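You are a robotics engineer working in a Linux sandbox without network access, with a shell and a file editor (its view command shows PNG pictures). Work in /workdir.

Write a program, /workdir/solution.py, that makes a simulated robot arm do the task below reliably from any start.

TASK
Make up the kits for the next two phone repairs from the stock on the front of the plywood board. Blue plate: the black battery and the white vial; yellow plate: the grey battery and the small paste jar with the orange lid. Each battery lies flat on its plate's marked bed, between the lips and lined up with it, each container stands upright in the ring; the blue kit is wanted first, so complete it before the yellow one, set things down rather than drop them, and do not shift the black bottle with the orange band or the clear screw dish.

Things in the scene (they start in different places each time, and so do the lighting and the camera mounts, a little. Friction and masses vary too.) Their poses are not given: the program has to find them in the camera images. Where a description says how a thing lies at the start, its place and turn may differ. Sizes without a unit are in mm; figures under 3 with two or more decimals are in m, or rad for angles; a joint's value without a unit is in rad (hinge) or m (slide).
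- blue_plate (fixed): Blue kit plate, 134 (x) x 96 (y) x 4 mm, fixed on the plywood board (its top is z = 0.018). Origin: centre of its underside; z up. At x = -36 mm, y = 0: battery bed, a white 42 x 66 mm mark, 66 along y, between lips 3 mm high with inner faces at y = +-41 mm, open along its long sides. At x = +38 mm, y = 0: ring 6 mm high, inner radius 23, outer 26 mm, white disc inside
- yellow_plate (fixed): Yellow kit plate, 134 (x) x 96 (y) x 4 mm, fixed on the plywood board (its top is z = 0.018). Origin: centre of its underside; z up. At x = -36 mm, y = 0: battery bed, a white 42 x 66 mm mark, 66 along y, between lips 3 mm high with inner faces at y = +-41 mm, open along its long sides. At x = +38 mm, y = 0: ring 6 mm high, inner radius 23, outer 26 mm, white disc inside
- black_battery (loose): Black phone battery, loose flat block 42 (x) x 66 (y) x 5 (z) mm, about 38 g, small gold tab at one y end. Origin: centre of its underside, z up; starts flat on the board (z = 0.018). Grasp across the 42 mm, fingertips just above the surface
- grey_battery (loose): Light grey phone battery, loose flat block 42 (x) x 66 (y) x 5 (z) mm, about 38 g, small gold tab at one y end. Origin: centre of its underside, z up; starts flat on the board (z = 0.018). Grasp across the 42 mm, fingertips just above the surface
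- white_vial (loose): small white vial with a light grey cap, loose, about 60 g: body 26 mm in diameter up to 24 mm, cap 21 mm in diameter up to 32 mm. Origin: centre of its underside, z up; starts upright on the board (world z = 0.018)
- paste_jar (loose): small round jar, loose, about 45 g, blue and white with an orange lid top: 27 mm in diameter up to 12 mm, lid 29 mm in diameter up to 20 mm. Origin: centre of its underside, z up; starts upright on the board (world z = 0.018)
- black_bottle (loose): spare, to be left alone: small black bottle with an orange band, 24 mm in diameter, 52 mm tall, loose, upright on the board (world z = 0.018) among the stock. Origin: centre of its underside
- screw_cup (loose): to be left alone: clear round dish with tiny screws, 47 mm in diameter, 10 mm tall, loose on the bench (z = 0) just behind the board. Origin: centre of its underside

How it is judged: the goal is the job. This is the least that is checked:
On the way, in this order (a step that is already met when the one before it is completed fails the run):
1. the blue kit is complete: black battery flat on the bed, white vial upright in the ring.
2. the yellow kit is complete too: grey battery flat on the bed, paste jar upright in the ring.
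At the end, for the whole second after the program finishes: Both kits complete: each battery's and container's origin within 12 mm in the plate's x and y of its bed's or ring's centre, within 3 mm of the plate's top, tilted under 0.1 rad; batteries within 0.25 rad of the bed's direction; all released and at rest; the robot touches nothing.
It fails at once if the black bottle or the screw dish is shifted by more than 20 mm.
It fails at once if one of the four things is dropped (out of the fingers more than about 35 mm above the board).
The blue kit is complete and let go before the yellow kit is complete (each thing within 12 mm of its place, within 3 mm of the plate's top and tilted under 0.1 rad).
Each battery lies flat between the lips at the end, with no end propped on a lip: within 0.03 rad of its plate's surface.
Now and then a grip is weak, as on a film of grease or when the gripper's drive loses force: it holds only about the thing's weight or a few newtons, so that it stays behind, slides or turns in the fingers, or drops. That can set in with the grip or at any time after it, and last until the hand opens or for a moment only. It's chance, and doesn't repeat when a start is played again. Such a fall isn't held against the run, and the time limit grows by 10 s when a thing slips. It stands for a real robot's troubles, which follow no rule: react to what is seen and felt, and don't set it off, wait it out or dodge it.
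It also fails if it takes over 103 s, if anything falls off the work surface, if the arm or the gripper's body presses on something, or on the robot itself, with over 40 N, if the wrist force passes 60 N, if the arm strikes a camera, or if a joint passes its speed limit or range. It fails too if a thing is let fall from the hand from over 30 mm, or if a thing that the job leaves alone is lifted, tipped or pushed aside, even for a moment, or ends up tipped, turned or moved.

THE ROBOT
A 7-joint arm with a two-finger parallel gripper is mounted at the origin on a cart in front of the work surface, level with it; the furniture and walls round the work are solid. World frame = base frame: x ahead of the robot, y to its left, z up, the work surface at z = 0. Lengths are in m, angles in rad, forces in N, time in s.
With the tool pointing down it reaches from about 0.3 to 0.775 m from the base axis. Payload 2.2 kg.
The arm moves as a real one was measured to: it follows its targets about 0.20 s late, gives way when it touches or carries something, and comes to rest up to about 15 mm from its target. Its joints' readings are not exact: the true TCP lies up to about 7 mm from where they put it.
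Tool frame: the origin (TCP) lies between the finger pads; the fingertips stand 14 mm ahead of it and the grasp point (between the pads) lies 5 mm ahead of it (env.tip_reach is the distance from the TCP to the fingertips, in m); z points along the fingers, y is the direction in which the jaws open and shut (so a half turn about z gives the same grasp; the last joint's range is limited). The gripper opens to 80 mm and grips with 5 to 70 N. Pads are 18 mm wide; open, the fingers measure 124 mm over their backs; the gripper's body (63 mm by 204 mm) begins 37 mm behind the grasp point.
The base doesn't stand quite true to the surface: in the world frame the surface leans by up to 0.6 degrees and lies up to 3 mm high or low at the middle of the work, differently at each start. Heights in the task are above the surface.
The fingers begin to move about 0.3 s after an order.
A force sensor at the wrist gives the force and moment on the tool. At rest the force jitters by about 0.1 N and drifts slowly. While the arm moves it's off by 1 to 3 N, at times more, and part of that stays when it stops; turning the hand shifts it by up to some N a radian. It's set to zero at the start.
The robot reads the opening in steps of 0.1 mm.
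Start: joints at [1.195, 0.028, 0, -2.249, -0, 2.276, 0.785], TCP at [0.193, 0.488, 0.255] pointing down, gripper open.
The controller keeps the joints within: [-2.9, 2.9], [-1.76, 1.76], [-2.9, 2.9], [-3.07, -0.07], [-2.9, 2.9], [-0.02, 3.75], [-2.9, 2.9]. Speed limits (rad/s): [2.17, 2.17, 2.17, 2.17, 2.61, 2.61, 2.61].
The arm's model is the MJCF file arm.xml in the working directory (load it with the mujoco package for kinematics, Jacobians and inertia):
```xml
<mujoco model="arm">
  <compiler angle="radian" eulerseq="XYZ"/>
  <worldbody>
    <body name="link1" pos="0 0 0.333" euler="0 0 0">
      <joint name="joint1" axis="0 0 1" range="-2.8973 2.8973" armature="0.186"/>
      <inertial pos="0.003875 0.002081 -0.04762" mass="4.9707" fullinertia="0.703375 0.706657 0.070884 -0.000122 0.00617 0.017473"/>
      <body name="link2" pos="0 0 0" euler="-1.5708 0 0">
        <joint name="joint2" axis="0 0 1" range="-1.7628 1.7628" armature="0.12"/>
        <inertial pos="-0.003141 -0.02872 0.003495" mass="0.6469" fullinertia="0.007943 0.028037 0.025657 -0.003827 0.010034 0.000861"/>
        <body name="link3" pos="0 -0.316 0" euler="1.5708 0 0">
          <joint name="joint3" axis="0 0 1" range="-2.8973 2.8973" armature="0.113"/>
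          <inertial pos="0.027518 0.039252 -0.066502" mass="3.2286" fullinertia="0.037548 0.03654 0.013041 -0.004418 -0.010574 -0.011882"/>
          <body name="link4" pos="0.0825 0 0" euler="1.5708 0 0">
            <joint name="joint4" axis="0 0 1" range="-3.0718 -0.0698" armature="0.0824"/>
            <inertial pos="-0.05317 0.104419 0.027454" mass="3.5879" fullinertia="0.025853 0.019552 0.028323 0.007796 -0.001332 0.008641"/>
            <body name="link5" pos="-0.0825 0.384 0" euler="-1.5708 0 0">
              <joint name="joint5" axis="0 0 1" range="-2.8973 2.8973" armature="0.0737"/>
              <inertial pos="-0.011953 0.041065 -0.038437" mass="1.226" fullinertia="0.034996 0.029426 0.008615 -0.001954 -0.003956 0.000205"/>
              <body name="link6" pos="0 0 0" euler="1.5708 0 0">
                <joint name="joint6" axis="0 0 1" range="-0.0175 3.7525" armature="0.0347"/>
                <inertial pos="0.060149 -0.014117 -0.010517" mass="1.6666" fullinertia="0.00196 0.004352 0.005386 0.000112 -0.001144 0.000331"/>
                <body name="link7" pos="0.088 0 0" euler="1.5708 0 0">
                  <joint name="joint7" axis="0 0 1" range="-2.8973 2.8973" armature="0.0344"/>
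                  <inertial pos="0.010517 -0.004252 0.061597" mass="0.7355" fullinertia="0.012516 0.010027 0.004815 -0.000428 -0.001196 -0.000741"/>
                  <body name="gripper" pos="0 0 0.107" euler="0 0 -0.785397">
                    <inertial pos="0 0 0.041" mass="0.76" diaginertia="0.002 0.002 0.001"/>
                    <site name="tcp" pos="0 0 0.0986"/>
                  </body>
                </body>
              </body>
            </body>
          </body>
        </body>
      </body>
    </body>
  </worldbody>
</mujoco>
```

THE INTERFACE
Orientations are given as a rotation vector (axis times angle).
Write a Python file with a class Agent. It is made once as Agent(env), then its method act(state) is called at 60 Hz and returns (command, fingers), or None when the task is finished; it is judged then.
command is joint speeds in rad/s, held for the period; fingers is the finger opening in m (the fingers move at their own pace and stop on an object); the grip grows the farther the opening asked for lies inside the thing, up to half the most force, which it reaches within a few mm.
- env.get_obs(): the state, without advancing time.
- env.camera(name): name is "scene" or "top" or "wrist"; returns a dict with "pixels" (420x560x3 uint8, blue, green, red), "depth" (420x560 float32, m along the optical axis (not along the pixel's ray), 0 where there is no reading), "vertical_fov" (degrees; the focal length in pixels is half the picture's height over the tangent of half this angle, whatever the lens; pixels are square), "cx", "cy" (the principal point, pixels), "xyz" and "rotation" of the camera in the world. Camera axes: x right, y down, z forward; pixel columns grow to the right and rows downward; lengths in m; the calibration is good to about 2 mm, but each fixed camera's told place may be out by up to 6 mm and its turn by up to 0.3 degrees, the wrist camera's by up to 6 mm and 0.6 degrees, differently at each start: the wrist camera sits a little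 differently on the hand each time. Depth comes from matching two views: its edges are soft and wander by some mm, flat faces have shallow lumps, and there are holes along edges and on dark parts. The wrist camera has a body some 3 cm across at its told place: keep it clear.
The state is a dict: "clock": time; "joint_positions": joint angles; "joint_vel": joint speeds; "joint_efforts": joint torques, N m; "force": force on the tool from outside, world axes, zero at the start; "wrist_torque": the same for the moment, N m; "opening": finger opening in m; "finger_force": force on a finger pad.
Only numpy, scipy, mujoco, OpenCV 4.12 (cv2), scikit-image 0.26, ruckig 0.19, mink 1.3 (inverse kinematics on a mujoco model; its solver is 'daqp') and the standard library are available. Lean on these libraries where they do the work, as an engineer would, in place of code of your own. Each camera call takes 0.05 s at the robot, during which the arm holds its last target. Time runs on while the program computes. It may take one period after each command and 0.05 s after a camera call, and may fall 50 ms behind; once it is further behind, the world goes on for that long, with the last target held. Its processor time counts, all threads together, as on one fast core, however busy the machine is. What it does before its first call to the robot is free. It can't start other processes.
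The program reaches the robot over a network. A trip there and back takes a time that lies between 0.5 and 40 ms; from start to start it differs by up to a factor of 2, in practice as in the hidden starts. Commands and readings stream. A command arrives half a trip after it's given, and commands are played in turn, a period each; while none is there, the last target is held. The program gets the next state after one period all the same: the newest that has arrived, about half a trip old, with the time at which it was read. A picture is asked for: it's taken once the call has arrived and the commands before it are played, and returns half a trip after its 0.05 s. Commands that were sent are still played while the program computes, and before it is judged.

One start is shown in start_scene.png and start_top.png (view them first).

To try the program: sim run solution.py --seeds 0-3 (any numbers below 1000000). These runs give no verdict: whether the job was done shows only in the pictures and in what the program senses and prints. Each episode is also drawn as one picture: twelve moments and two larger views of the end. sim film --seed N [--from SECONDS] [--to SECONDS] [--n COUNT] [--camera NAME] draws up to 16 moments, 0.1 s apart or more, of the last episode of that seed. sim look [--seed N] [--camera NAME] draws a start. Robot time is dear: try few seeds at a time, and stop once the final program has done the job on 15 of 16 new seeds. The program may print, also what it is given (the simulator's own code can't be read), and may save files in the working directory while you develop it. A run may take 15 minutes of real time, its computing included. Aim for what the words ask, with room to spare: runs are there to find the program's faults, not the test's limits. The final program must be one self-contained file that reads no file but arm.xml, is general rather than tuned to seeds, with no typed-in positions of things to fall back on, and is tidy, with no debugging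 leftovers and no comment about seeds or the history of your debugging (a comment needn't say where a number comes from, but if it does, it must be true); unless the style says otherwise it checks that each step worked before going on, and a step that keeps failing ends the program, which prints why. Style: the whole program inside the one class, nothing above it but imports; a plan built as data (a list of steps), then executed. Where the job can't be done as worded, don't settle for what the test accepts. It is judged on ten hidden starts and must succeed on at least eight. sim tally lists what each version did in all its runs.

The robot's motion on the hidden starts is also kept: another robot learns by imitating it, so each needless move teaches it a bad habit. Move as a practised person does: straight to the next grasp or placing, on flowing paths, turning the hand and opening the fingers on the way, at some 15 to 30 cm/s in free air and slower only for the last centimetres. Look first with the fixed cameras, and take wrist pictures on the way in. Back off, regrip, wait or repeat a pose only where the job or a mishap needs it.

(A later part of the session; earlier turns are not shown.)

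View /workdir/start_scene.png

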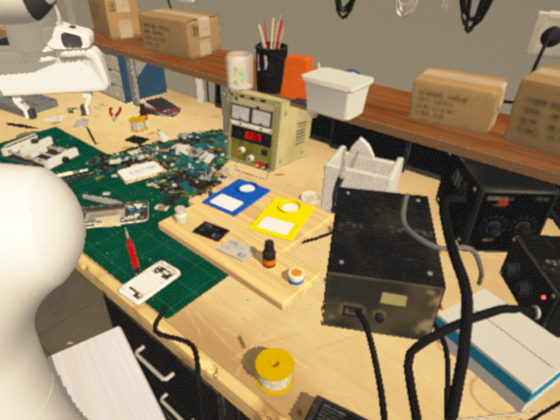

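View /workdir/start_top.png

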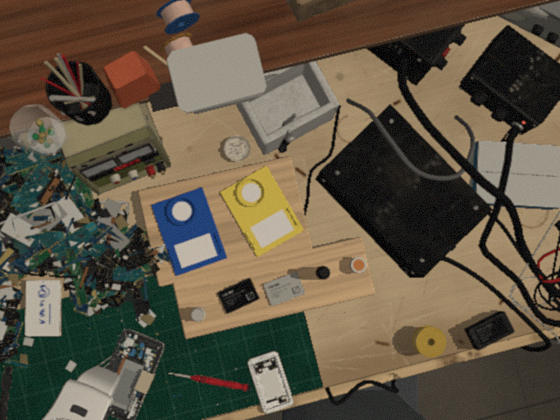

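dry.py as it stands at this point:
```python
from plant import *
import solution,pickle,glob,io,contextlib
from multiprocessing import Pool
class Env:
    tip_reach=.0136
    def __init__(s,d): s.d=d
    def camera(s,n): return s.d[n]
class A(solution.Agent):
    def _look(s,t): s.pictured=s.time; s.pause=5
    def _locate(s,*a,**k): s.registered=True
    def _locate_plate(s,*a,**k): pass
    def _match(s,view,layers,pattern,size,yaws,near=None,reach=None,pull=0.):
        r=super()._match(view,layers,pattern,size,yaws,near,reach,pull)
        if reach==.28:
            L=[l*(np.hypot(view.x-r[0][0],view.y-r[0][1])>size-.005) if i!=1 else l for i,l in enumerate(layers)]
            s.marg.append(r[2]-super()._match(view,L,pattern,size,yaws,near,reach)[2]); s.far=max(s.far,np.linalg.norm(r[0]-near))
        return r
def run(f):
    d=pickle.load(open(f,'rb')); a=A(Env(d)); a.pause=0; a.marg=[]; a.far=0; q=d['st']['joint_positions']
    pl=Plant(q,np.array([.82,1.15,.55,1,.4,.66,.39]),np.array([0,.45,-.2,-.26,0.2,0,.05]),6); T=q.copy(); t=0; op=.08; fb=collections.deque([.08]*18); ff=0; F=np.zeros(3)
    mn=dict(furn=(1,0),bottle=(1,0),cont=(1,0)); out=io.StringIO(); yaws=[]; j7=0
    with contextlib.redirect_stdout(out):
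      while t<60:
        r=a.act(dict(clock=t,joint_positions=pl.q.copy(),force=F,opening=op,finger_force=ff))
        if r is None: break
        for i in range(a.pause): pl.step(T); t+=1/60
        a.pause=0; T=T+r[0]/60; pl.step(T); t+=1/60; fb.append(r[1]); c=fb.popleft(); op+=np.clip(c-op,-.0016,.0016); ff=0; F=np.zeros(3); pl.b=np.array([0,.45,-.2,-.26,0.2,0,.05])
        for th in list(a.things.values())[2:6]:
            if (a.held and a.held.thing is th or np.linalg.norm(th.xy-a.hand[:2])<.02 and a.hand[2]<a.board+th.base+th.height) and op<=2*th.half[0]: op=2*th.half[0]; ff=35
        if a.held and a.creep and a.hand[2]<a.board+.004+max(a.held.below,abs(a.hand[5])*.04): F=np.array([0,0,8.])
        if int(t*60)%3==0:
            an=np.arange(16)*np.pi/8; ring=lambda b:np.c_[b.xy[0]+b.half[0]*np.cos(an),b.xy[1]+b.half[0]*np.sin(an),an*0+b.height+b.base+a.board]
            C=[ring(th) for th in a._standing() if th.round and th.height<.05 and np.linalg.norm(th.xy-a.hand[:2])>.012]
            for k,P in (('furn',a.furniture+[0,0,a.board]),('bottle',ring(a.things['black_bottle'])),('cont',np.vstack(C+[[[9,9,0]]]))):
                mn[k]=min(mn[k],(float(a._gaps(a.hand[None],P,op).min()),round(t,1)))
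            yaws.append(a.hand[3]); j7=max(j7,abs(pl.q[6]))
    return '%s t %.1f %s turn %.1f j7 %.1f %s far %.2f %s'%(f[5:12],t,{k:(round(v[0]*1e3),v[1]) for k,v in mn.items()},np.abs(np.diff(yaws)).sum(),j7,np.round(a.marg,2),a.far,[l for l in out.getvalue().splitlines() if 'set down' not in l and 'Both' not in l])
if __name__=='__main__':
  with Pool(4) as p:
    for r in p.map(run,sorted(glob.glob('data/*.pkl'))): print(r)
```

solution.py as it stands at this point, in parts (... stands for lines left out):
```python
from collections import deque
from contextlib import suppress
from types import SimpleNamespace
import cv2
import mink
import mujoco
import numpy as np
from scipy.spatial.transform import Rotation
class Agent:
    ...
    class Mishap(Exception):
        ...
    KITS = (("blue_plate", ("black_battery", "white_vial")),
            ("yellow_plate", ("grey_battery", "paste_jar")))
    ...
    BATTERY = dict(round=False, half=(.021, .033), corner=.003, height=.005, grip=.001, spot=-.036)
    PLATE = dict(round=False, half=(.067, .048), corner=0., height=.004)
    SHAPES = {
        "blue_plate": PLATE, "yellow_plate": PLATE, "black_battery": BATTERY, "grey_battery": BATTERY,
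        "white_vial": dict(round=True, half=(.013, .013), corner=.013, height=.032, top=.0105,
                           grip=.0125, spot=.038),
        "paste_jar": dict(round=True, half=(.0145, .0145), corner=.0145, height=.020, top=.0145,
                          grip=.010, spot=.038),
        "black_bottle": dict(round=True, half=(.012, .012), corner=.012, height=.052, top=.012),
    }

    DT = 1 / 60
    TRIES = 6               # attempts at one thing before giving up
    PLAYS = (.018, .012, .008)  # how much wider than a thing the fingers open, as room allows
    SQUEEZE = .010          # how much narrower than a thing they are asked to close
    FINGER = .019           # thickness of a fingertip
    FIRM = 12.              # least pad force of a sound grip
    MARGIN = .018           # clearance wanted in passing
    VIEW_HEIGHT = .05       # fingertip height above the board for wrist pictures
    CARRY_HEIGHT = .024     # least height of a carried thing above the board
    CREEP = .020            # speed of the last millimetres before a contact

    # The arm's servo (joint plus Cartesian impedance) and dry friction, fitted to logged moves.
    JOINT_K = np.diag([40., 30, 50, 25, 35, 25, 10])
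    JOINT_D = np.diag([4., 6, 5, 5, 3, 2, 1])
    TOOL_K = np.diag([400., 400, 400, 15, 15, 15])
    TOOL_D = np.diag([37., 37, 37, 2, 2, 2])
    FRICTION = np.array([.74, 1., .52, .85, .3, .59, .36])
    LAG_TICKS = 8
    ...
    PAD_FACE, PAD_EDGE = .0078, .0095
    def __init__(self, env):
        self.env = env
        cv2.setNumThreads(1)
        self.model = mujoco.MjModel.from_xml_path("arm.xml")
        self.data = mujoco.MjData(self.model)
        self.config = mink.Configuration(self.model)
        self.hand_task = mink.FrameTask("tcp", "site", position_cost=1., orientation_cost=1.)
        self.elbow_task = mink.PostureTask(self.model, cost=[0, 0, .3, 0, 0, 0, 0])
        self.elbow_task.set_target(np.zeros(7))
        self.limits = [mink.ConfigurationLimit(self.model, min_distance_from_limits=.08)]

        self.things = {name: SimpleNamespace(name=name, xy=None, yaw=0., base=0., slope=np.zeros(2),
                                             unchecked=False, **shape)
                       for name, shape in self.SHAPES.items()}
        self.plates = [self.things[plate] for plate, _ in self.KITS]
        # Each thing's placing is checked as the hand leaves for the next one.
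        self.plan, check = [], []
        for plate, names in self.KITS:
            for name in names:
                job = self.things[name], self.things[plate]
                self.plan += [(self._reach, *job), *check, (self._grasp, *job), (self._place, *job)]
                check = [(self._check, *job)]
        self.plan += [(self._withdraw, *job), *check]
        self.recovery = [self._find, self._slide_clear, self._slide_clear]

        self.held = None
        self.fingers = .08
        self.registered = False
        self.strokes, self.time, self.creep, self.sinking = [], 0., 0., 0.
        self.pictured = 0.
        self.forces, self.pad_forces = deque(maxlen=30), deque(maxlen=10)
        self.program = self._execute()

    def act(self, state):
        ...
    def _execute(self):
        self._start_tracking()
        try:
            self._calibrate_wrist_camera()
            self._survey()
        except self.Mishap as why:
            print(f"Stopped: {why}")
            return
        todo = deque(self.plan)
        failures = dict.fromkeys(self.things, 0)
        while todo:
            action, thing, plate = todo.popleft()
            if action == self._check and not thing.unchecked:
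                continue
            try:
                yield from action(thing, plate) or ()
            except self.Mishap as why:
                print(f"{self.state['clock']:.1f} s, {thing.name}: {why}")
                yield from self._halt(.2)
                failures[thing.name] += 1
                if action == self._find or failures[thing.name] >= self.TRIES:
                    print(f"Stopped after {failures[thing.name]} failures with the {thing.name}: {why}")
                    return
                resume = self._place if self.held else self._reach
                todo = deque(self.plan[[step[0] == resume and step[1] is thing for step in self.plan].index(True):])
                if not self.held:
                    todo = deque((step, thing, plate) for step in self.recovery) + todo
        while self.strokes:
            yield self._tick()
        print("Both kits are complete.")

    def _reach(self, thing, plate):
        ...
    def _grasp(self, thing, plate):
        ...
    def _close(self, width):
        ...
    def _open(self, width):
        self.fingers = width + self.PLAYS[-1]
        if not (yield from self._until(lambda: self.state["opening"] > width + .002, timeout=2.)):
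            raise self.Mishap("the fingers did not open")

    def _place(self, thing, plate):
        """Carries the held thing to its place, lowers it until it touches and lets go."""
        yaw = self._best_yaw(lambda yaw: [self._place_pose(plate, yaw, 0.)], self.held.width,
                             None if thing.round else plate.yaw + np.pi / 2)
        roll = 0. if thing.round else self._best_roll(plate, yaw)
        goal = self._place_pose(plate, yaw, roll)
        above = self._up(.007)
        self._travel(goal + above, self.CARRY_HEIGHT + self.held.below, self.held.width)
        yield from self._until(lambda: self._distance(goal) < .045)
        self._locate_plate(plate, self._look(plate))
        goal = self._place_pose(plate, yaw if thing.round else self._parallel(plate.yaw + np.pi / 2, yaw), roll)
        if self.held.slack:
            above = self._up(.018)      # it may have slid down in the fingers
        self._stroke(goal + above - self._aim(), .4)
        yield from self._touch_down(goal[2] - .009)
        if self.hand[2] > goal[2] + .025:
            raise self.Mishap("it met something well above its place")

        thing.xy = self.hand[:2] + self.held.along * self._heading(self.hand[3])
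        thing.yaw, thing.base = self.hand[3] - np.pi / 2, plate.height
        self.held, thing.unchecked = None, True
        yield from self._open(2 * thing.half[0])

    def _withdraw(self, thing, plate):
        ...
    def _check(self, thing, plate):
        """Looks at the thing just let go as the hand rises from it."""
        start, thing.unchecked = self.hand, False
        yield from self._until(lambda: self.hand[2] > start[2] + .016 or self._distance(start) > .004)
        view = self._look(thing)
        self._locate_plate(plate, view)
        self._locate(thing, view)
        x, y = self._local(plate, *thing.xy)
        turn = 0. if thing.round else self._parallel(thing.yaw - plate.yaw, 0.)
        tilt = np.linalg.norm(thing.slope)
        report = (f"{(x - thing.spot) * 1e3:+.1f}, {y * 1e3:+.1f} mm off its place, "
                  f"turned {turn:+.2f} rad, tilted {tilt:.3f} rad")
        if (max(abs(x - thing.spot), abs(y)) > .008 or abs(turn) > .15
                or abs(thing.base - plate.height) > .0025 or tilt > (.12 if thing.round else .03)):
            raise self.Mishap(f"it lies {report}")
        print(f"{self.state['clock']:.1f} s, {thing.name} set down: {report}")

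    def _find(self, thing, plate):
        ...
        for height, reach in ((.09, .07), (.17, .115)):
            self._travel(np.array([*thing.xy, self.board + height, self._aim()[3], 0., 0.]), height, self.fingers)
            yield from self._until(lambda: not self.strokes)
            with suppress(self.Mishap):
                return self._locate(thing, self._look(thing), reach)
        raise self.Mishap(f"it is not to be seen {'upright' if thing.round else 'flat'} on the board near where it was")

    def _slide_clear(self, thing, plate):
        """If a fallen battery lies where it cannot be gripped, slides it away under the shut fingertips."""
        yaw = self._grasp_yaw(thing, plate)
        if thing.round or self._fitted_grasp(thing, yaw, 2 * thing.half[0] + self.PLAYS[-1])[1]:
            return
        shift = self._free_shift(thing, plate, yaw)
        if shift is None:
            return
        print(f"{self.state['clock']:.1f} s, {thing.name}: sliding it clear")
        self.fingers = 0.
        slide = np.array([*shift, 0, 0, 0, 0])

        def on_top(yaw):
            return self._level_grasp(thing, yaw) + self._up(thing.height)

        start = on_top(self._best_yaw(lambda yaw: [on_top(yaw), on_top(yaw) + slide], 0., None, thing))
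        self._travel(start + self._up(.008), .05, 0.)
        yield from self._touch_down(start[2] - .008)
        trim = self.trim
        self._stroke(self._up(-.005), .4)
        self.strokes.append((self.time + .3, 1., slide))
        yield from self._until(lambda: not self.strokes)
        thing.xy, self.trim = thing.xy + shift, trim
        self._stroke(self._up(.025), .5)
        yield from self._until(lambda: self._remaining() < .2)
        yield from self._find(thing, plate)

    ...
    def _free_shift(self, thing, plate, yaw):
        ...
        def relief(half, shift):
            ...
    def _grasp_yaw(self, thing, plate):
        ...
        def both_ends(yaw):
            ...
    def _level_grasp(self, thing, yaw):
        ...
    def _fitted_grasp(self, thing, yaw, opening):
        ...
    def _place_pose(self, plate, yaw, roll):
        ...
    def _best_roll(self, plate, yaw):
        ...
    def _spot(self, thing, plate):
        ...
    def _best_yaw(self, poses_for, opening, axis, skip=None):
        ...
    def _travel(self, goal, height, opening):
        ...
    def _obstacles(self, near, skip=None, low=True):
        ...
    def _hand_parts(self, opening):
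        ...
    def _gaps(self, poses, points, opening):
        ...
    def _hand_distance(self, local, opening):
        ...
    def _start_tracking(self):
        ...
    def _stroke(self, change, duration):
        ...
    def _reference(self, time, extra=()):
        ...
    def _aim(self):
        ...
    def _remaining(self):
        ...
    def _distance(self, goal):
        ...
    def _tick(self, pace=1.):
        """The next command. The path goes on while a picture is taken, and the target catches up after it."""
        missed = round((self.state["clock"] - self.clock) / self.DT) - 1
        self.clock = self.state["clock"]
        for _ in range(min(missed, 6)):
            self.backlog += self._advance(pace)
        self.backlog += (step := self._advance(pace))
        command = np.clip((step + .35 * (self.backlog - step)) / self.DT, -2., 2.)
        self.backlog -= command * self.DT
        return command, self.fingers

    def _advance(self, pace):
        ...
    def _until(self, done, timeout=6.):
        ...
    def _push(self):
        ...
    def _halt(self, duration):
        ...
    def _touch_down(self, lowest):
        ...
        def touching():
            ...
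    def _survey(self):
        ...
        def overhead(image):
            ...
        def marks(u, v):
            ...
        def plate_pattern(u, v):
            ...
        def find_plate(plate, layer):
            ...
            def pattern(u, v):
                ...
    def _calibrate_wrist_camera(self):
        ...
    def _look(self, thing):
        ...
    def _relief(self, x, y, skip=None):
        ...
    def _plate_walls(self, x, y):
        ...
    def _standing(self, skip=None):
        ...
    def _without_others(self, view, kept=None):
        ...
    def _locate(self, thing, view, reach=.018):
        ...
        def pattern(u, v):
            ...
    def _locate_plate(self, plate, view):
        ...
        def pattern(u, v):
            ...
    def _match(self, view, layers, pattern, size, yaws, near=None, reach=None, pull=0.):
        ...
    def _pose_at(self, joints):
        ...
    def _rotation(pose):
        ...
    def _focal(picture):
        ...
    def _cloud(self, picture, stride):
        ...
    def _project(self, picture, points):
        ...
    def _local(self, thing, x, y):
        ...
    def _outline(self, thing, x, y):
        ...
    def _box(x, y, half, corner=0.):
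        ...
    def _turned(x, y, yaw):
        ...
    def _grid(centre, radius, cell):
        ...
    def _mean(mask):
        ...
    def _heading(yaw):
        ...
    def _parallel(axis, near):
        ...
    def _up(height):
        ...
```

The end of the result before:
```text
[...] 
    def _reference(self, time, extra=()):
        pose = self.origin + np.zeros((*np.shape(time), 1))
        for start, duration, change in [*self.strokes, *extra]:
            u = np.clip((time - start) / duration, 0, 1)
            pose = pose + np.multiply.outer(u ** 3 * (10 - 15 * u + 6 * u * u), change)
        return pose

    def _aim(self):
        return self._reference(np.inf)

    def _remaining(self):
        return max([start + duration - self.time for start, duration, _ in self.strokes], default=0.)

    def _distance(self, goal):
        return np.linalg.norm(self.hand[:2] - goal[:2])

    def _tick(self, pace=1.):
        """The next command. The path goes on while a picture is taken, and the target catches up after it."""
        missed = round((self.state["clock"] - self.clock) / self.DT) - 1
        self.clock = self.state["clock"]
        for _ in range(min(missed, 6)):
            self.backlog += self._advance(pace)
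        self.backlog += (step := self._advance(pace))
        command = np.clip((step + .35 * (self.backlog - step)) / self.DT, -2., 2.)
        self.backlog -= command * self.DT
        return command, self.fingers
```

```bash
cd /workdir; python - <<'E'
s=open('solution.py').read()
def rep(a,b):
    global s
    assert s.count(a)==1,(a,s.count(a))
    s=s.replace(a,b)
def between(a,b,new):
    global s
    i=s.index(a); j=s.index(b,i); s=s[:i]+new+s[j:]
rep("    # The arm's servo (joint plus Cartesian impedance) and dry friction, fitted to logged moves.","    # A model of the arm's servo (joint plus Cartesian impedance), its dry friction and its delay.")
between("    TRIES = 6 ","\n    # A model of","""    TRIES = 6                   # attempts at one thing before giving up
    PLAYS = (.018, .012, .008)  # how much wider than a thing the fingers open, as room allows
    SQUEEZE = .010              # how much narrower than a thing they are asked to close
    FINGER = .019               # thickness of a fingertip
    FIRM = 12.                  # least pad force of a sound grip
    MARGIN = .018               # clearance wanted in passing
    VIEW_HEIGHT = .05           # fingertip height above the board for wrist pictures
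    CARRY_HEIGHT = .024         # least height of a carried thing above the board
    CREEP = .020                # speed of the last millimetres before a contact
""")
rep("unchecked=False, **shape","stage=\"loose\", **shape")
rep("if action == self._check and not thing.unchecked:","if thing.stage == \"done\" or (action == self._check and thing.stage != \"released\"):")
rep("self.held, thing.unchecked = None, True","self.held, thing.stage = None, \"released\"")
rep("start, thing.unchecked = self.hand, False","start = self.hand")
between("        x, y = self._local(plate, *thing.xy)\n        turn","    def _slide_clear",'''        report = self._judge(thing, plate)
        if thing.stage != "done":
            raise self.Mishap(f"it is {report}")

    def _judge(self, thing, plate):
        """Marks a thing as done if it is in its place, and describes how it lies."""
        x, y = self._local(plate, *thing.xy)
        turn = 0. if thing.round else self._parallel(thing.yaw - plate.yaw, 0.)
        tilt = np.linalg.norm(thing.slope)
        report = (f"{(x - thing.spot) * 1e3:+.1f}, {y * 1e3:+.1f} mm off its place, "
                  f"turned {turn:+.2f} rad, tilted {tilt:.3f} rad")
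        good = (max(abs(x - thing.spot), abs(y)) < .007 and abs(turn) < .1
                and abs(thing.base - plate.height) < .002 and tilt < (.08 if thing.round else .02))
        thing.stage = "done" if good else "loose"
        if good:
            print(f"{self.state['clock']:.1f} s, {thing.name} is in: {report}")
        return report

    def _find(self, thing, plate):
        """Opens the hand, rises and looks for a thing that may not be where it was meant to be."""
        yield from self._open(2 * thing.half[0])
        for height, reach in ((.09, .07), (.17, .115)):
            self._travel(np.array([*thing.xy, self.board + height, self._aim()[3], 0., 0.]), height, self.fingers)
            yield from self._until(lambda: not self.strokes)
            with suppress(self.Mishap):
                view = self._look(thing)
                self._locate(thing, view, reach)
                self._locate_plate(plate, view)
                self._judge(thing, plate)
                return
        raise self.Mishap(f"it is not to be seen {'upright' if thing.round else 'flat'} on the board near where it was")

''')
rep('self.state["opening"] > width + .002, timeout=2.','self.state["opening"] > width + .0035, timeout=2.')
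rep("""        for _ in range(min(missed, 6)):
""","""        for _ in range(min(missed, 6) if missed > 2 else 0):
""")
rep("""        if thing.round or self._fitted""","""        if thing.round or self._fitted""")
rep("        self.held = None\n        self.fingers = .08","        self.held = self.grasp = self.jaw = None\n        self.fingers = .08")
open('solution.py','w').write(s)
import pickle,glob,numpy as np
for f in glob.glob('logs/*.pk')[:8]:
    log,_=pickle.load(open(f,'rb')); d=np.round(np.diff([l[0]['clock'] for l in log])*60).astype(int); print(np.bincount(d.clip(0,12)))
E
sed -i "s/'set down' not in l/'is in' not in l/; s/    def _locate(s,\*a,\*\*k): s.registered=True/    def _locate(s,*a,**k): s.registered=True\n    def _best_roll(s,p,y):\n        r=super()._best_roll(p,y); g=s._gaps(s._place_pose(p,y,r)[None],s._obstacles(p.xy,low=False),.04).min(initial=1); print('R %.2f %.0f'%(r,g*1e3)); return r/" dry.py
OMP_NUM_THREADS=1 OPENBLAS_NUM_THREADS=1 python dry.py | grep -E "'bottle': \([0-7],|Stop|: it|met" | cut -c1-70,135-; sed -n '/def _advance/,$p' solution.py
```

```text
[   0 1369    0    0    0    2   10    0    1    0    0    0    1]
[   0 1254    0    0    0    9    4    0    0    0    0    0    1]
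[   0 1796    0    0    0    0   19    0    0    0    0    0    1]
[   0 1147    0    0    0    4    9    0    0    0    0    0    1]
[   0 1506    0    0    0    0   12    0    0    0    0    1    2]
[   0 2391    0    0    0    3   16    0    0    1    0    0    1]
[   0 1568    0    0    0    0   17    0    0    0    0    0    1]
[  0 889   0   0   0   2   7   0   0   0   0   0   1]
c381610 t 19.8 {'furn': (20, 18.4), 'bottle': (7, 4.6), 'cont': (14, 110 11', 'R 0.00 29']
c387832 t 18.5 {'furn': (11, 16.0), 'bottle': (5, 13.4), 'cont': (12, 00 18', 'R 0.07 8']
c390327 t 19.7 {'furn': (22, 19.6), 'bottle': (6, 13.7), 'cont': (15, 00 18', 'R 0.10 10']
c397392 t 20.4 {'furn': (8, 7.0), 'bottle': (4, 14.6), 'cont': (17, 100 33', 'R 0.10 8']
c397521 t 18.7 {'furn': (15, 14.8), 'bottle': (4, 13.5), 'cont': (13, .00 18', 'R 0.07 7']
c400807 t 19.7 {'furn': (15, 6.9), 'bottle': (2, 13.7), 'cont': (18, 100 37', 'R 0.07 7']
c403407 t 19.5 {'furn': (12, 16.6), 'bottle': (5, 13.9), 'cont': (13, .00 27', 'R 0.10 9']
c403644 t 19.5 {'furn': (15, 15.8), 'bottle': (7, 13.3), 'cont': (15, 00 20', 'R 0.07 9']
c404570 t 20.2 {'furn': (14, 16.3), 'bottle': (4, 4.9), 'cont': (15, 67 7', 'R 0.00 50']
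c407228 t 19.5 {'furn': (22, 16.3), 'bottle': (4, 13.2), 'cont': (16, 00 24', 'R 0.07 7']
c411253 t 20.3 {'furn': (12, 7.7), 'bottle': (7, 15.0), 'cont': (14, 100 31', 'R 0.07 10']
c417632 t 19.7 {'furn': (20, 8.5), 'bottle': (6, 13.5), 'cont': (15, 40 19', 'R 0.10 10']
c418293 t 19.8 {'furn': (20, 10.5), 'bottle': (5, 4.9), 'cont': (13, 70 9', 'R 0.00 31']
c418378 t 21.1 {'furn': (19, 21.0), 'bottle': (6, 15.6), 'cont': (15, .00 30', 'R 0.07 8']
c429390 t 19.5 {'furn': (16, 16.1), 'bottle': (7, 13.2), 'cont': (15, 00 24', 'R 0.10 10']
c431564 t 18.4 {'furn': (14, 7.2), 'bottle': (6, 4.8), 'cont': (14, 127 8', 'R 0.00 31']
c436848 t 19.8 {'furn': (14, 7.3), 'bottle': (4, 14.0), 'cont': (17, 100 31', 'R 0.10 8']
    def _advance(self, pace):
        """Advances the path by one period and returns the change of joint target that follows it."""
        self.time += pace * self.DT
        self.sinking += .25 * (self.creep - self.sinking)
        self.origin[2] -= self.sinking * self.DT
        self.origin += sum(change for start, duration, change in self.strokes if start + duration <= self.time)
        self.strokes = [stroke for stroke in self.strokes if stroke[0] + stroke[1] > self.time]

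        pose = self._reference(self.time)
        rotation = self._rotation(pose)
        self.hand_task.set_target(mink.SE3.from_rotation_and_translation(
            mink.SO3.from_matrix(rotation), pose[:3] - self.env.tip_reach * rotation[:, 2]))
        for _ in range(2):
            self.config.integrate_inplace(mink.solve_ik(
                self.config, [self.hand_task, self.elbow_task], self.DT, "daqp", 1e-6, limits=self.limits), self.DT)
        joints = self.config.q
        speed = (joints - self.history[-1]) / self.DT
        acceleration = (joints - 2 * self.history[-1] + self.history[-2]) / self.DT ** 2

        # At speed, and just after a picture has held the arm up, the error is mostly timing: it counts less.
        travel = np.linalg.norm(self.history[1] - self.history[0]) / self.DT
        trust = np.clip((self.time - self.pictured - .25) / .2, 0, 1) / (1 + (travel / .1) ** 2)
        error = trust * np.clip(self.history[0] - self.state["joint_positions"], -.012, .012)
        self.history.append(joints)
        self.trim = np.clip(self.trim + 1.5 * error * self.DT, -.03, .03)

        # The target leads the path by what the servo needs to overcome damping, inertia and friction.
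        data, jacobian, inertial = self.config.data, np.zeros((6, 7)), np.zeros(7)
        mujoco.mj_jacBody(self.model, data, jacobian[:3], jacobian[3:], self.model.body("gripper").id)
        mujoco.mj_crb(self.model, data)
        mujoco.mj_mulM(self.model, data, inertial, acceleration)
        torque = ((self.JOINT_D + jacobian.T @ self.TOOL_D @ jacobian) @ speed + inertial
                  + self.FRICTION * np.tanh((speed + 4 * error) / .015))
        self.lead += .35 * (np.linalg.solve(self.JOINT_K + jacobian.T @ self.TOOL_K @ jacobian, torque) - self.lead)
        previous, self.target = self.target, joints + self.trim + self.lead
        return self.target - previous

    def _until(self, done, timeout=6.):
        """Follows the path until a condition holds, or time is up (False), watching the grip and the wrist force."""
        for _ in range(round(timeout / self.DT)):
            if self.held and (self.state["opening"] < self.fingers + .002 or max(self.pad_forces) < .02):
                self.held.thing.xy, self.held = self.hand[:2].copy(), None
                raise self.Mishap("it slipped out of the fingers")
            if self.held and (self.state["finger_force"] < self.FIRM or self.state["opening"] < self.held.width - .002):
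                self.held.slack = True
            if done():
                return True
            steady = np.median(list(self.forces)[-3:], axis=0)
            if np.linalg.norm(steady - np.median(self.forces, axis=0)) > 20 or np.linalg.norm(steady) > 30:
                raise self.Mishap("the hand met something")
            yield self._tick()
        return False

    def _push(self):
        """The recent change of the wrist force."""
        return self.state["force"] - np.median(self.forces, axis=0)

    def _halt(self, duration):
        self.creep = 0.
        for pace in np.linspace(1, 0, round(duration / self.DT))[1:] if self.strokes else ():
            yield self._tick(pace)
        self.origin, self.strokes = self._reference(self.time), []

    def _touch_down(self, lowest):
        """Ends the descent at a creep, stops on contact and eases the pressure."""
        heights = deque(maxlen=3)

        def touching():
            heights.append(self.hand[2])
            aim = self._aim()
            if self._reference(self.time)[2] - aim[2] < .006 and self._distance(aim) < .0035:
                self.creep = self.CREEP
            stalled = len(heights) == 3 and heights[0] - heights[-1] < self.CREEP * self.DT
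            felt = self._push()[2] > (1.5 if stalled and self.creep else 6.)
            return self._distance(aim) < .012 and (felt or self.hand[2] < lowest)

        if not (yield from self._until(touching)) or self.hand[2] < lowest:
            raise self.Mishap("there was no surface where it was expected")
        contact = self.hand[2]
        yield from self._halt(.05)
        self._stroke(self._up(contact + .0007 - self._aim()[2]), .25)

    # ------------------------------------------------------------------ the survey from above

    def _survey(self):
        """Finds the plates and the stock by colour, and the furniture by depth, with the top camera."""
        picture = self.env.camera("top")
        cloud, valid = self._cloud(picture, 1), picture["depth"] > 0
        cell = .002
        centre = np.median(cloud[valid], axis=0)[:2]
        self.board = .018
        x, y = self._grid(centre, .34, cell)
        pixel = self._project(picture, np.stack([x, y, np.full_like(x, self.board)], -1)).astype(np.float32)

        def overhead(image):
            return cv2.remap(image.astype(np.float32), pixel[..., 0], pixel[..., 1], cv2.INTER_LINEAR)

        colour = overhead(cv2.GaussianBlur(picture["pixels"].astype(np.float32), (0, 0), .7)) + 6
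        blueness = np.log(colour[..., 0] / np.sqrt(colour[..., 1] * colour[..., 2]))
        brightness = colour.mean(-1)
        level = overhead(cv2.medianBlur(np.where(valid, cloud[..., 2], 0).astype(np.float32), 5))
        view = SimpleNamespace(x=x, y=y, cell=cell)

        def marks(u, v):
            return (self._box(u + .036, v, (.021, .033)) < 0) | (np.hypot(u - .038, v) < .018)

        def plate_pattern(u, v):
            edge, white = self._box(u, v, self.PLATE["half"]), marks(u, v)
            return [self._mean((edge < 0) & ~white) - .7 * self._mean(white)
                    - .3 * self._mean((edge > 0) & (edge < .008))]

        def find_plate(plate, layer):
            coarse = SimpleNamespace(x=x[::3, ::3], y=y[::3, ::3], cell=3 * cell)
            xy, yaw, _ = self._match(coarse, [layer[::3, ::3]], plate_pattern, .09, np.arange(32) * np.pi / 16)
            plate.xy, plate.yaw, score = self._match(view, [layer], plate_pattern, .09,
                                                     yaw + np.arange(-6, 7) * .025, xy, .012)
            if score < .25:
                raise self.Mishap(f"the {plate.name} is not in sight")

        blue, yellow = self.plates
        find_plate(blue, np.clip(blueness, -.5, 1.))
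        rim = self._outline(blue, x, y)
        around = (rim > .004) & (rim < .025)
        wood, white = np.median(blueness[around]), np.median(blueness[marks(*self._local(blue, x, y))])
        tint = (blueness - wood) / (white - wood)       # 0 on wood, 1 on white or grey, negative on yellow
        find_plate(yellow, np.clip(-tint, -1, 1))

        board_level = np.median(level[around])
        middle = (blue.xy + yellow.xy) / 2
        ahead, aside = self._turned(x - middle[0], y - middle[1],
                                    np.angle(np.exp(1j * blue.yaw) + np.exp(1j * yellow.yaw)))
        free = ((cv2.blur(level, (9, 9)) > board_level - .013) & (ahead < .02) & (np.hypot(ahead, aside) < .3)
                & (rim > .005) & (self._outline(yellow, x, y) > .005))

        # Darkness is judged against the nearby wood, so that shadows do not count.
        bare = abs(tint) < .35
        lit = np.percentile(brightness[bare & free], 70)
        bare = np.float32(bare & (brightness > .45 * lit))
        nearby = ((cv2.GaussianBlur(bare * brightness, (0, 0), 6) + .001 * lit)
                  / (cv2.GaussianBlur(bare, (0, 0), 6) + .001))
        dark = np.clip((.68 - brightness / nearby) / .2, 0, 1)
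        pale = np.clip(1.3 * tint, 0, 1) * (1 - dark)
        orange = np.clip(-1.5 * tint, 0, 1) * (1 - dark)
        foreign = np.maximum(pale, dark)
        for name, layer in (("black_battery", dark), ("grey_battery", pale), ("paste_jar", orange),
                            ("white_vial", pale), ("black_bottle", dark)):
            thing = self.things[name]

            def pattern(u, v):
                edge = self._box(u, v, thing.half, thing.corner)
                surround = -self._mean((edge > .004) & (edge < .010))
                if layer is orange:     # an orange middle in a white rim
                    centre, rim = self._mean(edge < -.006), self._mean(abs(edge + .002) < .0015)
                    return [.55 * centre, surround, .7 * rim - .5 * centre]
                return [self._mean(edge < -.001), surround]

            layers, size = [layer * free, foreign, pale], max(thing.half) + .02
            xy, yaw, score = self._match(view, layers, pattern, size,
                                         [0.] if thing.round else np.arange(8) * np.pi / 8, middle, .28)
            if not thing.round:
                xy, yaw, score = self._match(view, layers, pattern, size, yaw + np.arange(-6, 7) * .04, xy, .01)
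            if score < .25:
                raise self.Mishap(f"the {name} is not in sight")
            thing.xy, thing.home, thing.yaw = xy, xy, yaw
            free &= self._outline(thing, x, y) > .004
            seen_at = thing.height * (.6 if layer is dark else .9)
            thing.xy = xy + (picture["xyz"][:2] - xy) * seen_at / (picture["xyz"][2] - self.board)

        points = cloud[valid] - [0, 0, board_level]
        robot = np.linalg.norm(points[:, :2] - self.hand[:2], axis=1) < .16
        points = points[~robot & (points[:, 2] > .035) & (points[:, 2] < .32)]
        for thing in self.things.values():
            points = points[self._outline(thing, points[:, 0], points[:, 1]) > .012]
        points = points[np.argsort(-points[:, 2])]
        key = np.round(points[:, :2] / .01).astype(int) @ [1000, 1]
        _, highest, count = np.unique(key, return_index=True, return_counts=True)
        self.furniture = points[highest[count >= 4]]

    # ------------------------------------------------------------------ wrist pictures

    def _calibrate_wrist_camera(self):
        """Measures where the wrist camera really sits from where it sees the finger pads."""
        picture = self.env.camera("wrist")
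        rotation = self._rotation(self.hand)
        self.mount_rotation = rotation.T @ Rotation.from_rotvec(picture["rotation"]).as_matrix()
        self.mount = rotation.T @ (picture["xyz"] - self.hand[:3])
        near = (picture["depth"] > 0) & (picture["depth"] < .14)
        points = (self._cloud(picture, 1)[near] - self.hand[:3]) @ rotation + [0, 0, self.env.tip_reach]
        pads = []
        for side in (-1, 1):
            finger = points[side * points[:, 1] > .02]
            if len(finger) < 200:
                raise self.Mishap("the wrist camera does not see the fingers")
            front = np.percentile(finger[:, 0], 70)
            face = finger[abs(finger[:, 0] - front) < .0012]
            edge = np.percentile(face[:, 2], 99)
            inner = side * np.percentile(side * face[face[:, 2] > edge - .008, 1], 1)
            pads.append((front - self.PAD_FACE, inner, edge - self.PAD_EDGE))
        self.mount_error = np.mean(pads, axis=0)

    def _look(self, thing):
        """A map of heights above the board round a thing, NaN where unseen. Updates the board's level."""
        picture, self.pictured = self.env.camera("wrist"), self.time
        rotation = Rotation.from_rotvec(picture["rotation"]).as_matrix() @ self.mount_rotation.T
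        cloud = self._cloud(picture, 2) - (rotation @ self.mount_error).astype(np.float32)
        local = ((cloud - (picture["xyz"] - rotation @ self.mount)) @ rotation).astype(np.float32)
        seen = picture["depth"][::2, ::2] > 0
        close = seen & (local[..., 2] < .006 + (self.held.below if self.held else 0.))
        own = np.zeros(seen.shape, np.uint8)
        own[close] = self._hand_distance(local[close], self.state["opening"]) < .005
        points = cloud[seen & (cv2.dilate(own, np.ones((7, 7))) == 0)]

        sample = points[::12].astype(float)
        hull = cv2.convexHull(np.float32([other.xy + .03 * self._heading(angle) for other in self.things.values()
                                          for angle in np.arange(8) * np.pi / 4]))[:, 0]
        sides = np.roll(hull, -1, axis=0) - hull
        offsets = sample[:, None, :2] - hull
        sample = sample[(sides[:, 0] * offsets[..., 1] > sides[:, 1] * offsets[..., 0]).all(1)]
        if len(sample) < 300:
            raise self.Mishap("the wrist camera does not see the board")
        level = sample[:, 2] - self._relief(sample[:, 0], sample[:, 1])
        design = np.c_[sample[:, :2] - thing.xy, np.ones(len(sample))]
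        plane = np.array([0, 0, np.median(level)])
        for tolerance in (.005, .003, .002, .0015, .0012):
            weight = np.maximum(0, 1 - ((level - design @ plane) / tolerance) ** 2)
            plane = np.linalg.lstsq(design * weight[:, None], level * weight, rcond=None)[0]
        self.board = plane[2]

        cell = .001
        x, y = self._grid(thing.xy, .13, cell)
        index = np.round((points[:, :2] - [x[0, 0], y[0, 0]]) / cell).astype(int)
        inside = ((index >= 0) & (index < len(x))).all(1)
        flat = index[inside] @ [len(x), 1]
        rise = (points[:, 2] - (points[:, :2] - thing.xy) @ plane[:2] - plane[2])[inside]
        total, count = (cv2.GaussianBlur(np.bincount(flat, weights, x.size).reshape(x.shape).astype(np.float32),
                                         (3, 3), .6) for weights in (rise, None))
        return SimpleNamespace(x=x, y=y, cell=cell, height=total / np.where(count > .15, count, np.nan))

    def _relief(self, x, y, skip=None):
        """The height above the board that the things should give, as far as they are known."""
        height = np.zeros_like(x)
        for thing in self._standing(skip):
            height = np.maximum(height, (self._outline(thing, x, y) < 0) * (thing.base + thing.height))
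            if thing in self.plates:
                ring, lips = self._plate_walls(*self._local(thing, x, y))
                height = np.maximum(height, np.maximum(.010 * (ring < 0), .007 * (lips < 0)))
        return height

    def _plate_walls(self, x, y):
        """Signed distances to the ring and to the lips, in a plate's frame."""
        return abs(np.hypot(x - .038, y) - .0245) - .002, self._box(x + .036, abs(y) - .043, (.017, .002))

    def _standing(self, skip=None):
        """The things that are not in the hand."""
        return [thing for thing in self.things.values()
                if thing is not skip and not (self.held and thing is self.held.thing)]

    def _without_others(self, view, kept=None):
        """The view's heights with all loose things but the kept one blanked."""
        height = view.height.copy()
        for other in self._standing(kept):
            if other not in self.plates and np.linalg.norm(other.xy - [view.x.mean(), view.y.mean()]) < .2:
                top = other.base + other.height + .004 if kept else np.inf
                height[(self._outline(other, view.x, view.y) < .002) & (view.height < top)] = np.nan
        return height

    def _locate(self, thing, view, reach=.018):
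        """Updates a loose thing's pose from a wrist view."""
        if not self.registered:
            reach = .03
        height = self._without_others(view, thing) if self.registered else view.height
        ground = sum((self._outline(plate, view.x, view.y) < 0) * plate.height for plate in self.plates)
        above = height - ground * self.registered
        half, corner = ((thing.top,) * 2, thing.top) if thing.round else (thing.half, thing.corner)
        layer = np.nan_to_num(np.clip(np.minimum(above - thing.height + .0027, thing.height + .008 - above) / .001,
                                      -1, 1))

        def pattern(u, v):
            edge = self._box(u, v, half, corner)
            kernel = np.clip(-edge / .001, -1, 1) * (abs(edge) < .007)
            return [kernel / abs(kernel).sum()]

        size, xy, yaw = np.hypot(*half) + .008, thing.xy, thing.yaw
        if not thing.round and reach > .03:
            xy, yaw, _ = self._match(view, [layer], pattern, size, np.arange(16) * np.pi / 16, xy, reach)
            reach = .008
        yaws = [0.] if thing.round else yaw + np.arange(-4, 5) * .035
        xy, yaw, score = self._match(view, [layer], pattern, size, yaws, xy, reach)
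        found = SimpleNamespace(xy=xy, yaw=yaw, half=half, corner=corner)
        face = (self._outline(found, view.x, view.y) < -.003) & (layer > 0)
        if score < (.55 if reach > .03 else .3) or face.sum() < .3 * (2 * half[0] - .006) * (2 * half[1] - .006):
            raise self.Mishap("it is not to be seen where it was expected")
        top = np.linalg.lstsq(np.c_[view.x[face] - xy[0], view.y[face] - xy[1], np.ones(face.sum())],
                              height[face], rcond=None)[0]
        if not self.registered:
            shift = xy - thing.xy
            for other in self.things.values():
                other.xy = other.xy + shift
            self.furniture[:, :2] += shift
            self.registered = True
        thing.yaw, thing.slope, thing.base = yaw, top[:2], top[2] - thing.height
        thing.xy = xy + thing.height * thing.slope * (np.linalg.norm(thing.slope) > .1)

    def _locate_plate(self, plate, view):
        """Updates a plate's pose from its edges, lips and ring in a wrist view."""
        height = self._without_others(view)
        layers = [np.nan_to_num(np.clip((height - level) / .001, -1, 1)) for level in (.002, .0055)]

        def pattern(u, v):
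            edge = self._box(u, v, plate.half)
            wall = np.minimum(*self._plate_walls(u, v))
            kernels = [np.clip(-d / .001, -1, 1) * (abs(d) < band) for d, band in ((edge, .004), (wall, .003))]
            return [kernel / sum(abs(k).sum() for k in kernels) for kernel in kernels]

        xy, yaw, score = self._match(view, layers, pattern, .088, plate.yaw + np.arange(-1, 2) * .025,
                                     plate.xy, .009, pull=500.)
        if score > .15:
            plate.xy, plate.yaw = xy, yaw

    # ------------------------------------------------------------------ geometry

    def _match(self, view, layers, pattern, size, yaws, near=None, reach=None, pull=0.):
        """The place, yaw and score at which a pattern of the given radius best fits a view's layers."""
        u, v = self._grid((0, 0), size, view.cell)
        corner, pad = np.array([view.x[0, 0], view.y[0, 0]]), len(u) // 2
        first, last = np.zeros(2, int), np.array(view.x.shape) - 1
        if near is not None:
            first, last = (np.clip(np.round((near + side * reach - corner) / view.cell).astype(int), first, last)
                           for side in (-1, 1))
        crops = [np.pad(layer.astype(np.float32), pad)[first[0]:last[0] + len(u), first[1]:last[1] + len(u)]
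                 for layer in layers]
        scores = np.array([sum(cv2.matchTemplate(crop, kernel.astype(np.float32), cv2.TM_CCORR) for crop, kernel
                               in zip(crops, pattern(*self._turned(u, v, yaw)))) for yaw in yaws])
        if pull:
            cells = np.moveaxis(np.indices(scores.shape[1:]), 0, -1)
            scores -= pull * ((corner + (first + cells) * view.cell - near) ** 2).sum(-1)
        peak = np.array(np.unravel_index(scores.argmax(), scores.shape))
        fine = peak.astype(float)
        for axis, step in enumerate(np.eye(3, dtype=int)):
            if 0 < peak[axis] < scores.shape[axis] - 1:
                before, at, after = (scores[tuple(peak + k * step)] for k in (-1, 0, 1))
                fine[axis] += .5 * (after - before) / (2 * at - before - after + 1e-9)
        return corner + (first + fine[1:]) * view.cell, np.interp(fine[0], range(len(yaws)), yaws), scores.max()

    def _pose_at(self, joints):
        self.data.qpos[:] = joints
        mujoco.mj_kinematics(self.model, self.data)
        rotation = self.data.site("tcp").xmat.reshape(3, 3)
        yaw, pitch, roll = Rotation.from_matrix(rotation * [1, -1, -1]).as_euler("ZYX")
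        yaw = (yaw + np.pi / 2) % (2 * np.pi) - np.pi / 2
        return np.array([*(self.data.site("tcp").xpos + self.env.tip_reach * rotation[:, 2]), yaw, pitch, roll])

    @staticmethod
    def _rotation(pose):
        return Rotation.from_euler("ZYX", pose[..., 3:]).as_matrix() * [1, -1, -1]

    @staticmethod
    def _focal(picture):
        return len(picture["depth"]) / 2 / np.tan(np.radians(picture["vertical_fov"]) / 2)

    def _cloud(self, picture, stride):
        depth = picture["depth"][::stride, ::stride]
        rows, columns = np.indices(depth.shape) * stride
        rays = np.stack([(columns - picture["cx"]) / self._focal(picture),
                         (rows - picture["cy"]) / self._focal(picture), np.ones(depth.shape)], -1)
        return (rays * depth[..., None]) @ Rotation.from_rotvec(picture["rotation"]).as_matrix().T + picture["xyz"]

    def _project(self, picture, points):
        local = (points - picture["xyz"]) @ Rotation.from_rotvec(picture["rotation"]).as_matrix()
        return local[..., :2] / local[..., 2:] * self._focal(picture) + [picture["cx"], picture["cy"]]

    def _local(self, thing, x, y):
        return self._turned(x - float(thing.xy[0]), y - float(thing.xy[1]), thing.yaw)

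    def _outline(self, thing, x, y):
        return self._box(*self._local(thing, x, y), thing.half, thing.corner)

    @staticmethod
    def _box(x, y, half, corner=0.):
        """Signed distance to a rounded rectangle."""
        dx, dy = abs(x) - (half[0] - corner), abs(y) - (half[1] - corner)
        outside = np.sqrt(np.maximum(dx, 0) ** 2 + np.maximum(dy, 0) ** 2)
        return outside + np.minimum(np.maximum(dx, dy), 0) - corner

    @staticmethod
    def _turned(x, y, yaw):
        cos, sin = float(np.cos(yaw)), float(np.sin(yaw))
        return cos * x + sin * y, cos * y - sin * x

    @staticmethod
    def _grid(centre, radius, cell):
        steps = np.arange(-round(radius / cell), round(radius / cell) + 1) * cell
        return np.meshgrid(np.float32(centre[0] + steps), np.float32(centre[1] + steps), indexing="ij")

    @staticmethod
    def _mean(mask):
        return mask / mask.sum()

    @staticmethod
    def _heading(yaw):
        return np.array([np.cos(yaw), np.sin(yaw)])

    @staticmethod
    def _parallel(axis, near):
        """The direction along an axis that lies nearest to a given one."""
        return near + (axis - near + np.pi / 2) % np.pi - np.pi / 2

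    @staticmethod
    def _up(height):
        return np.array([0, 0, height, 0, 0, 0.])
```

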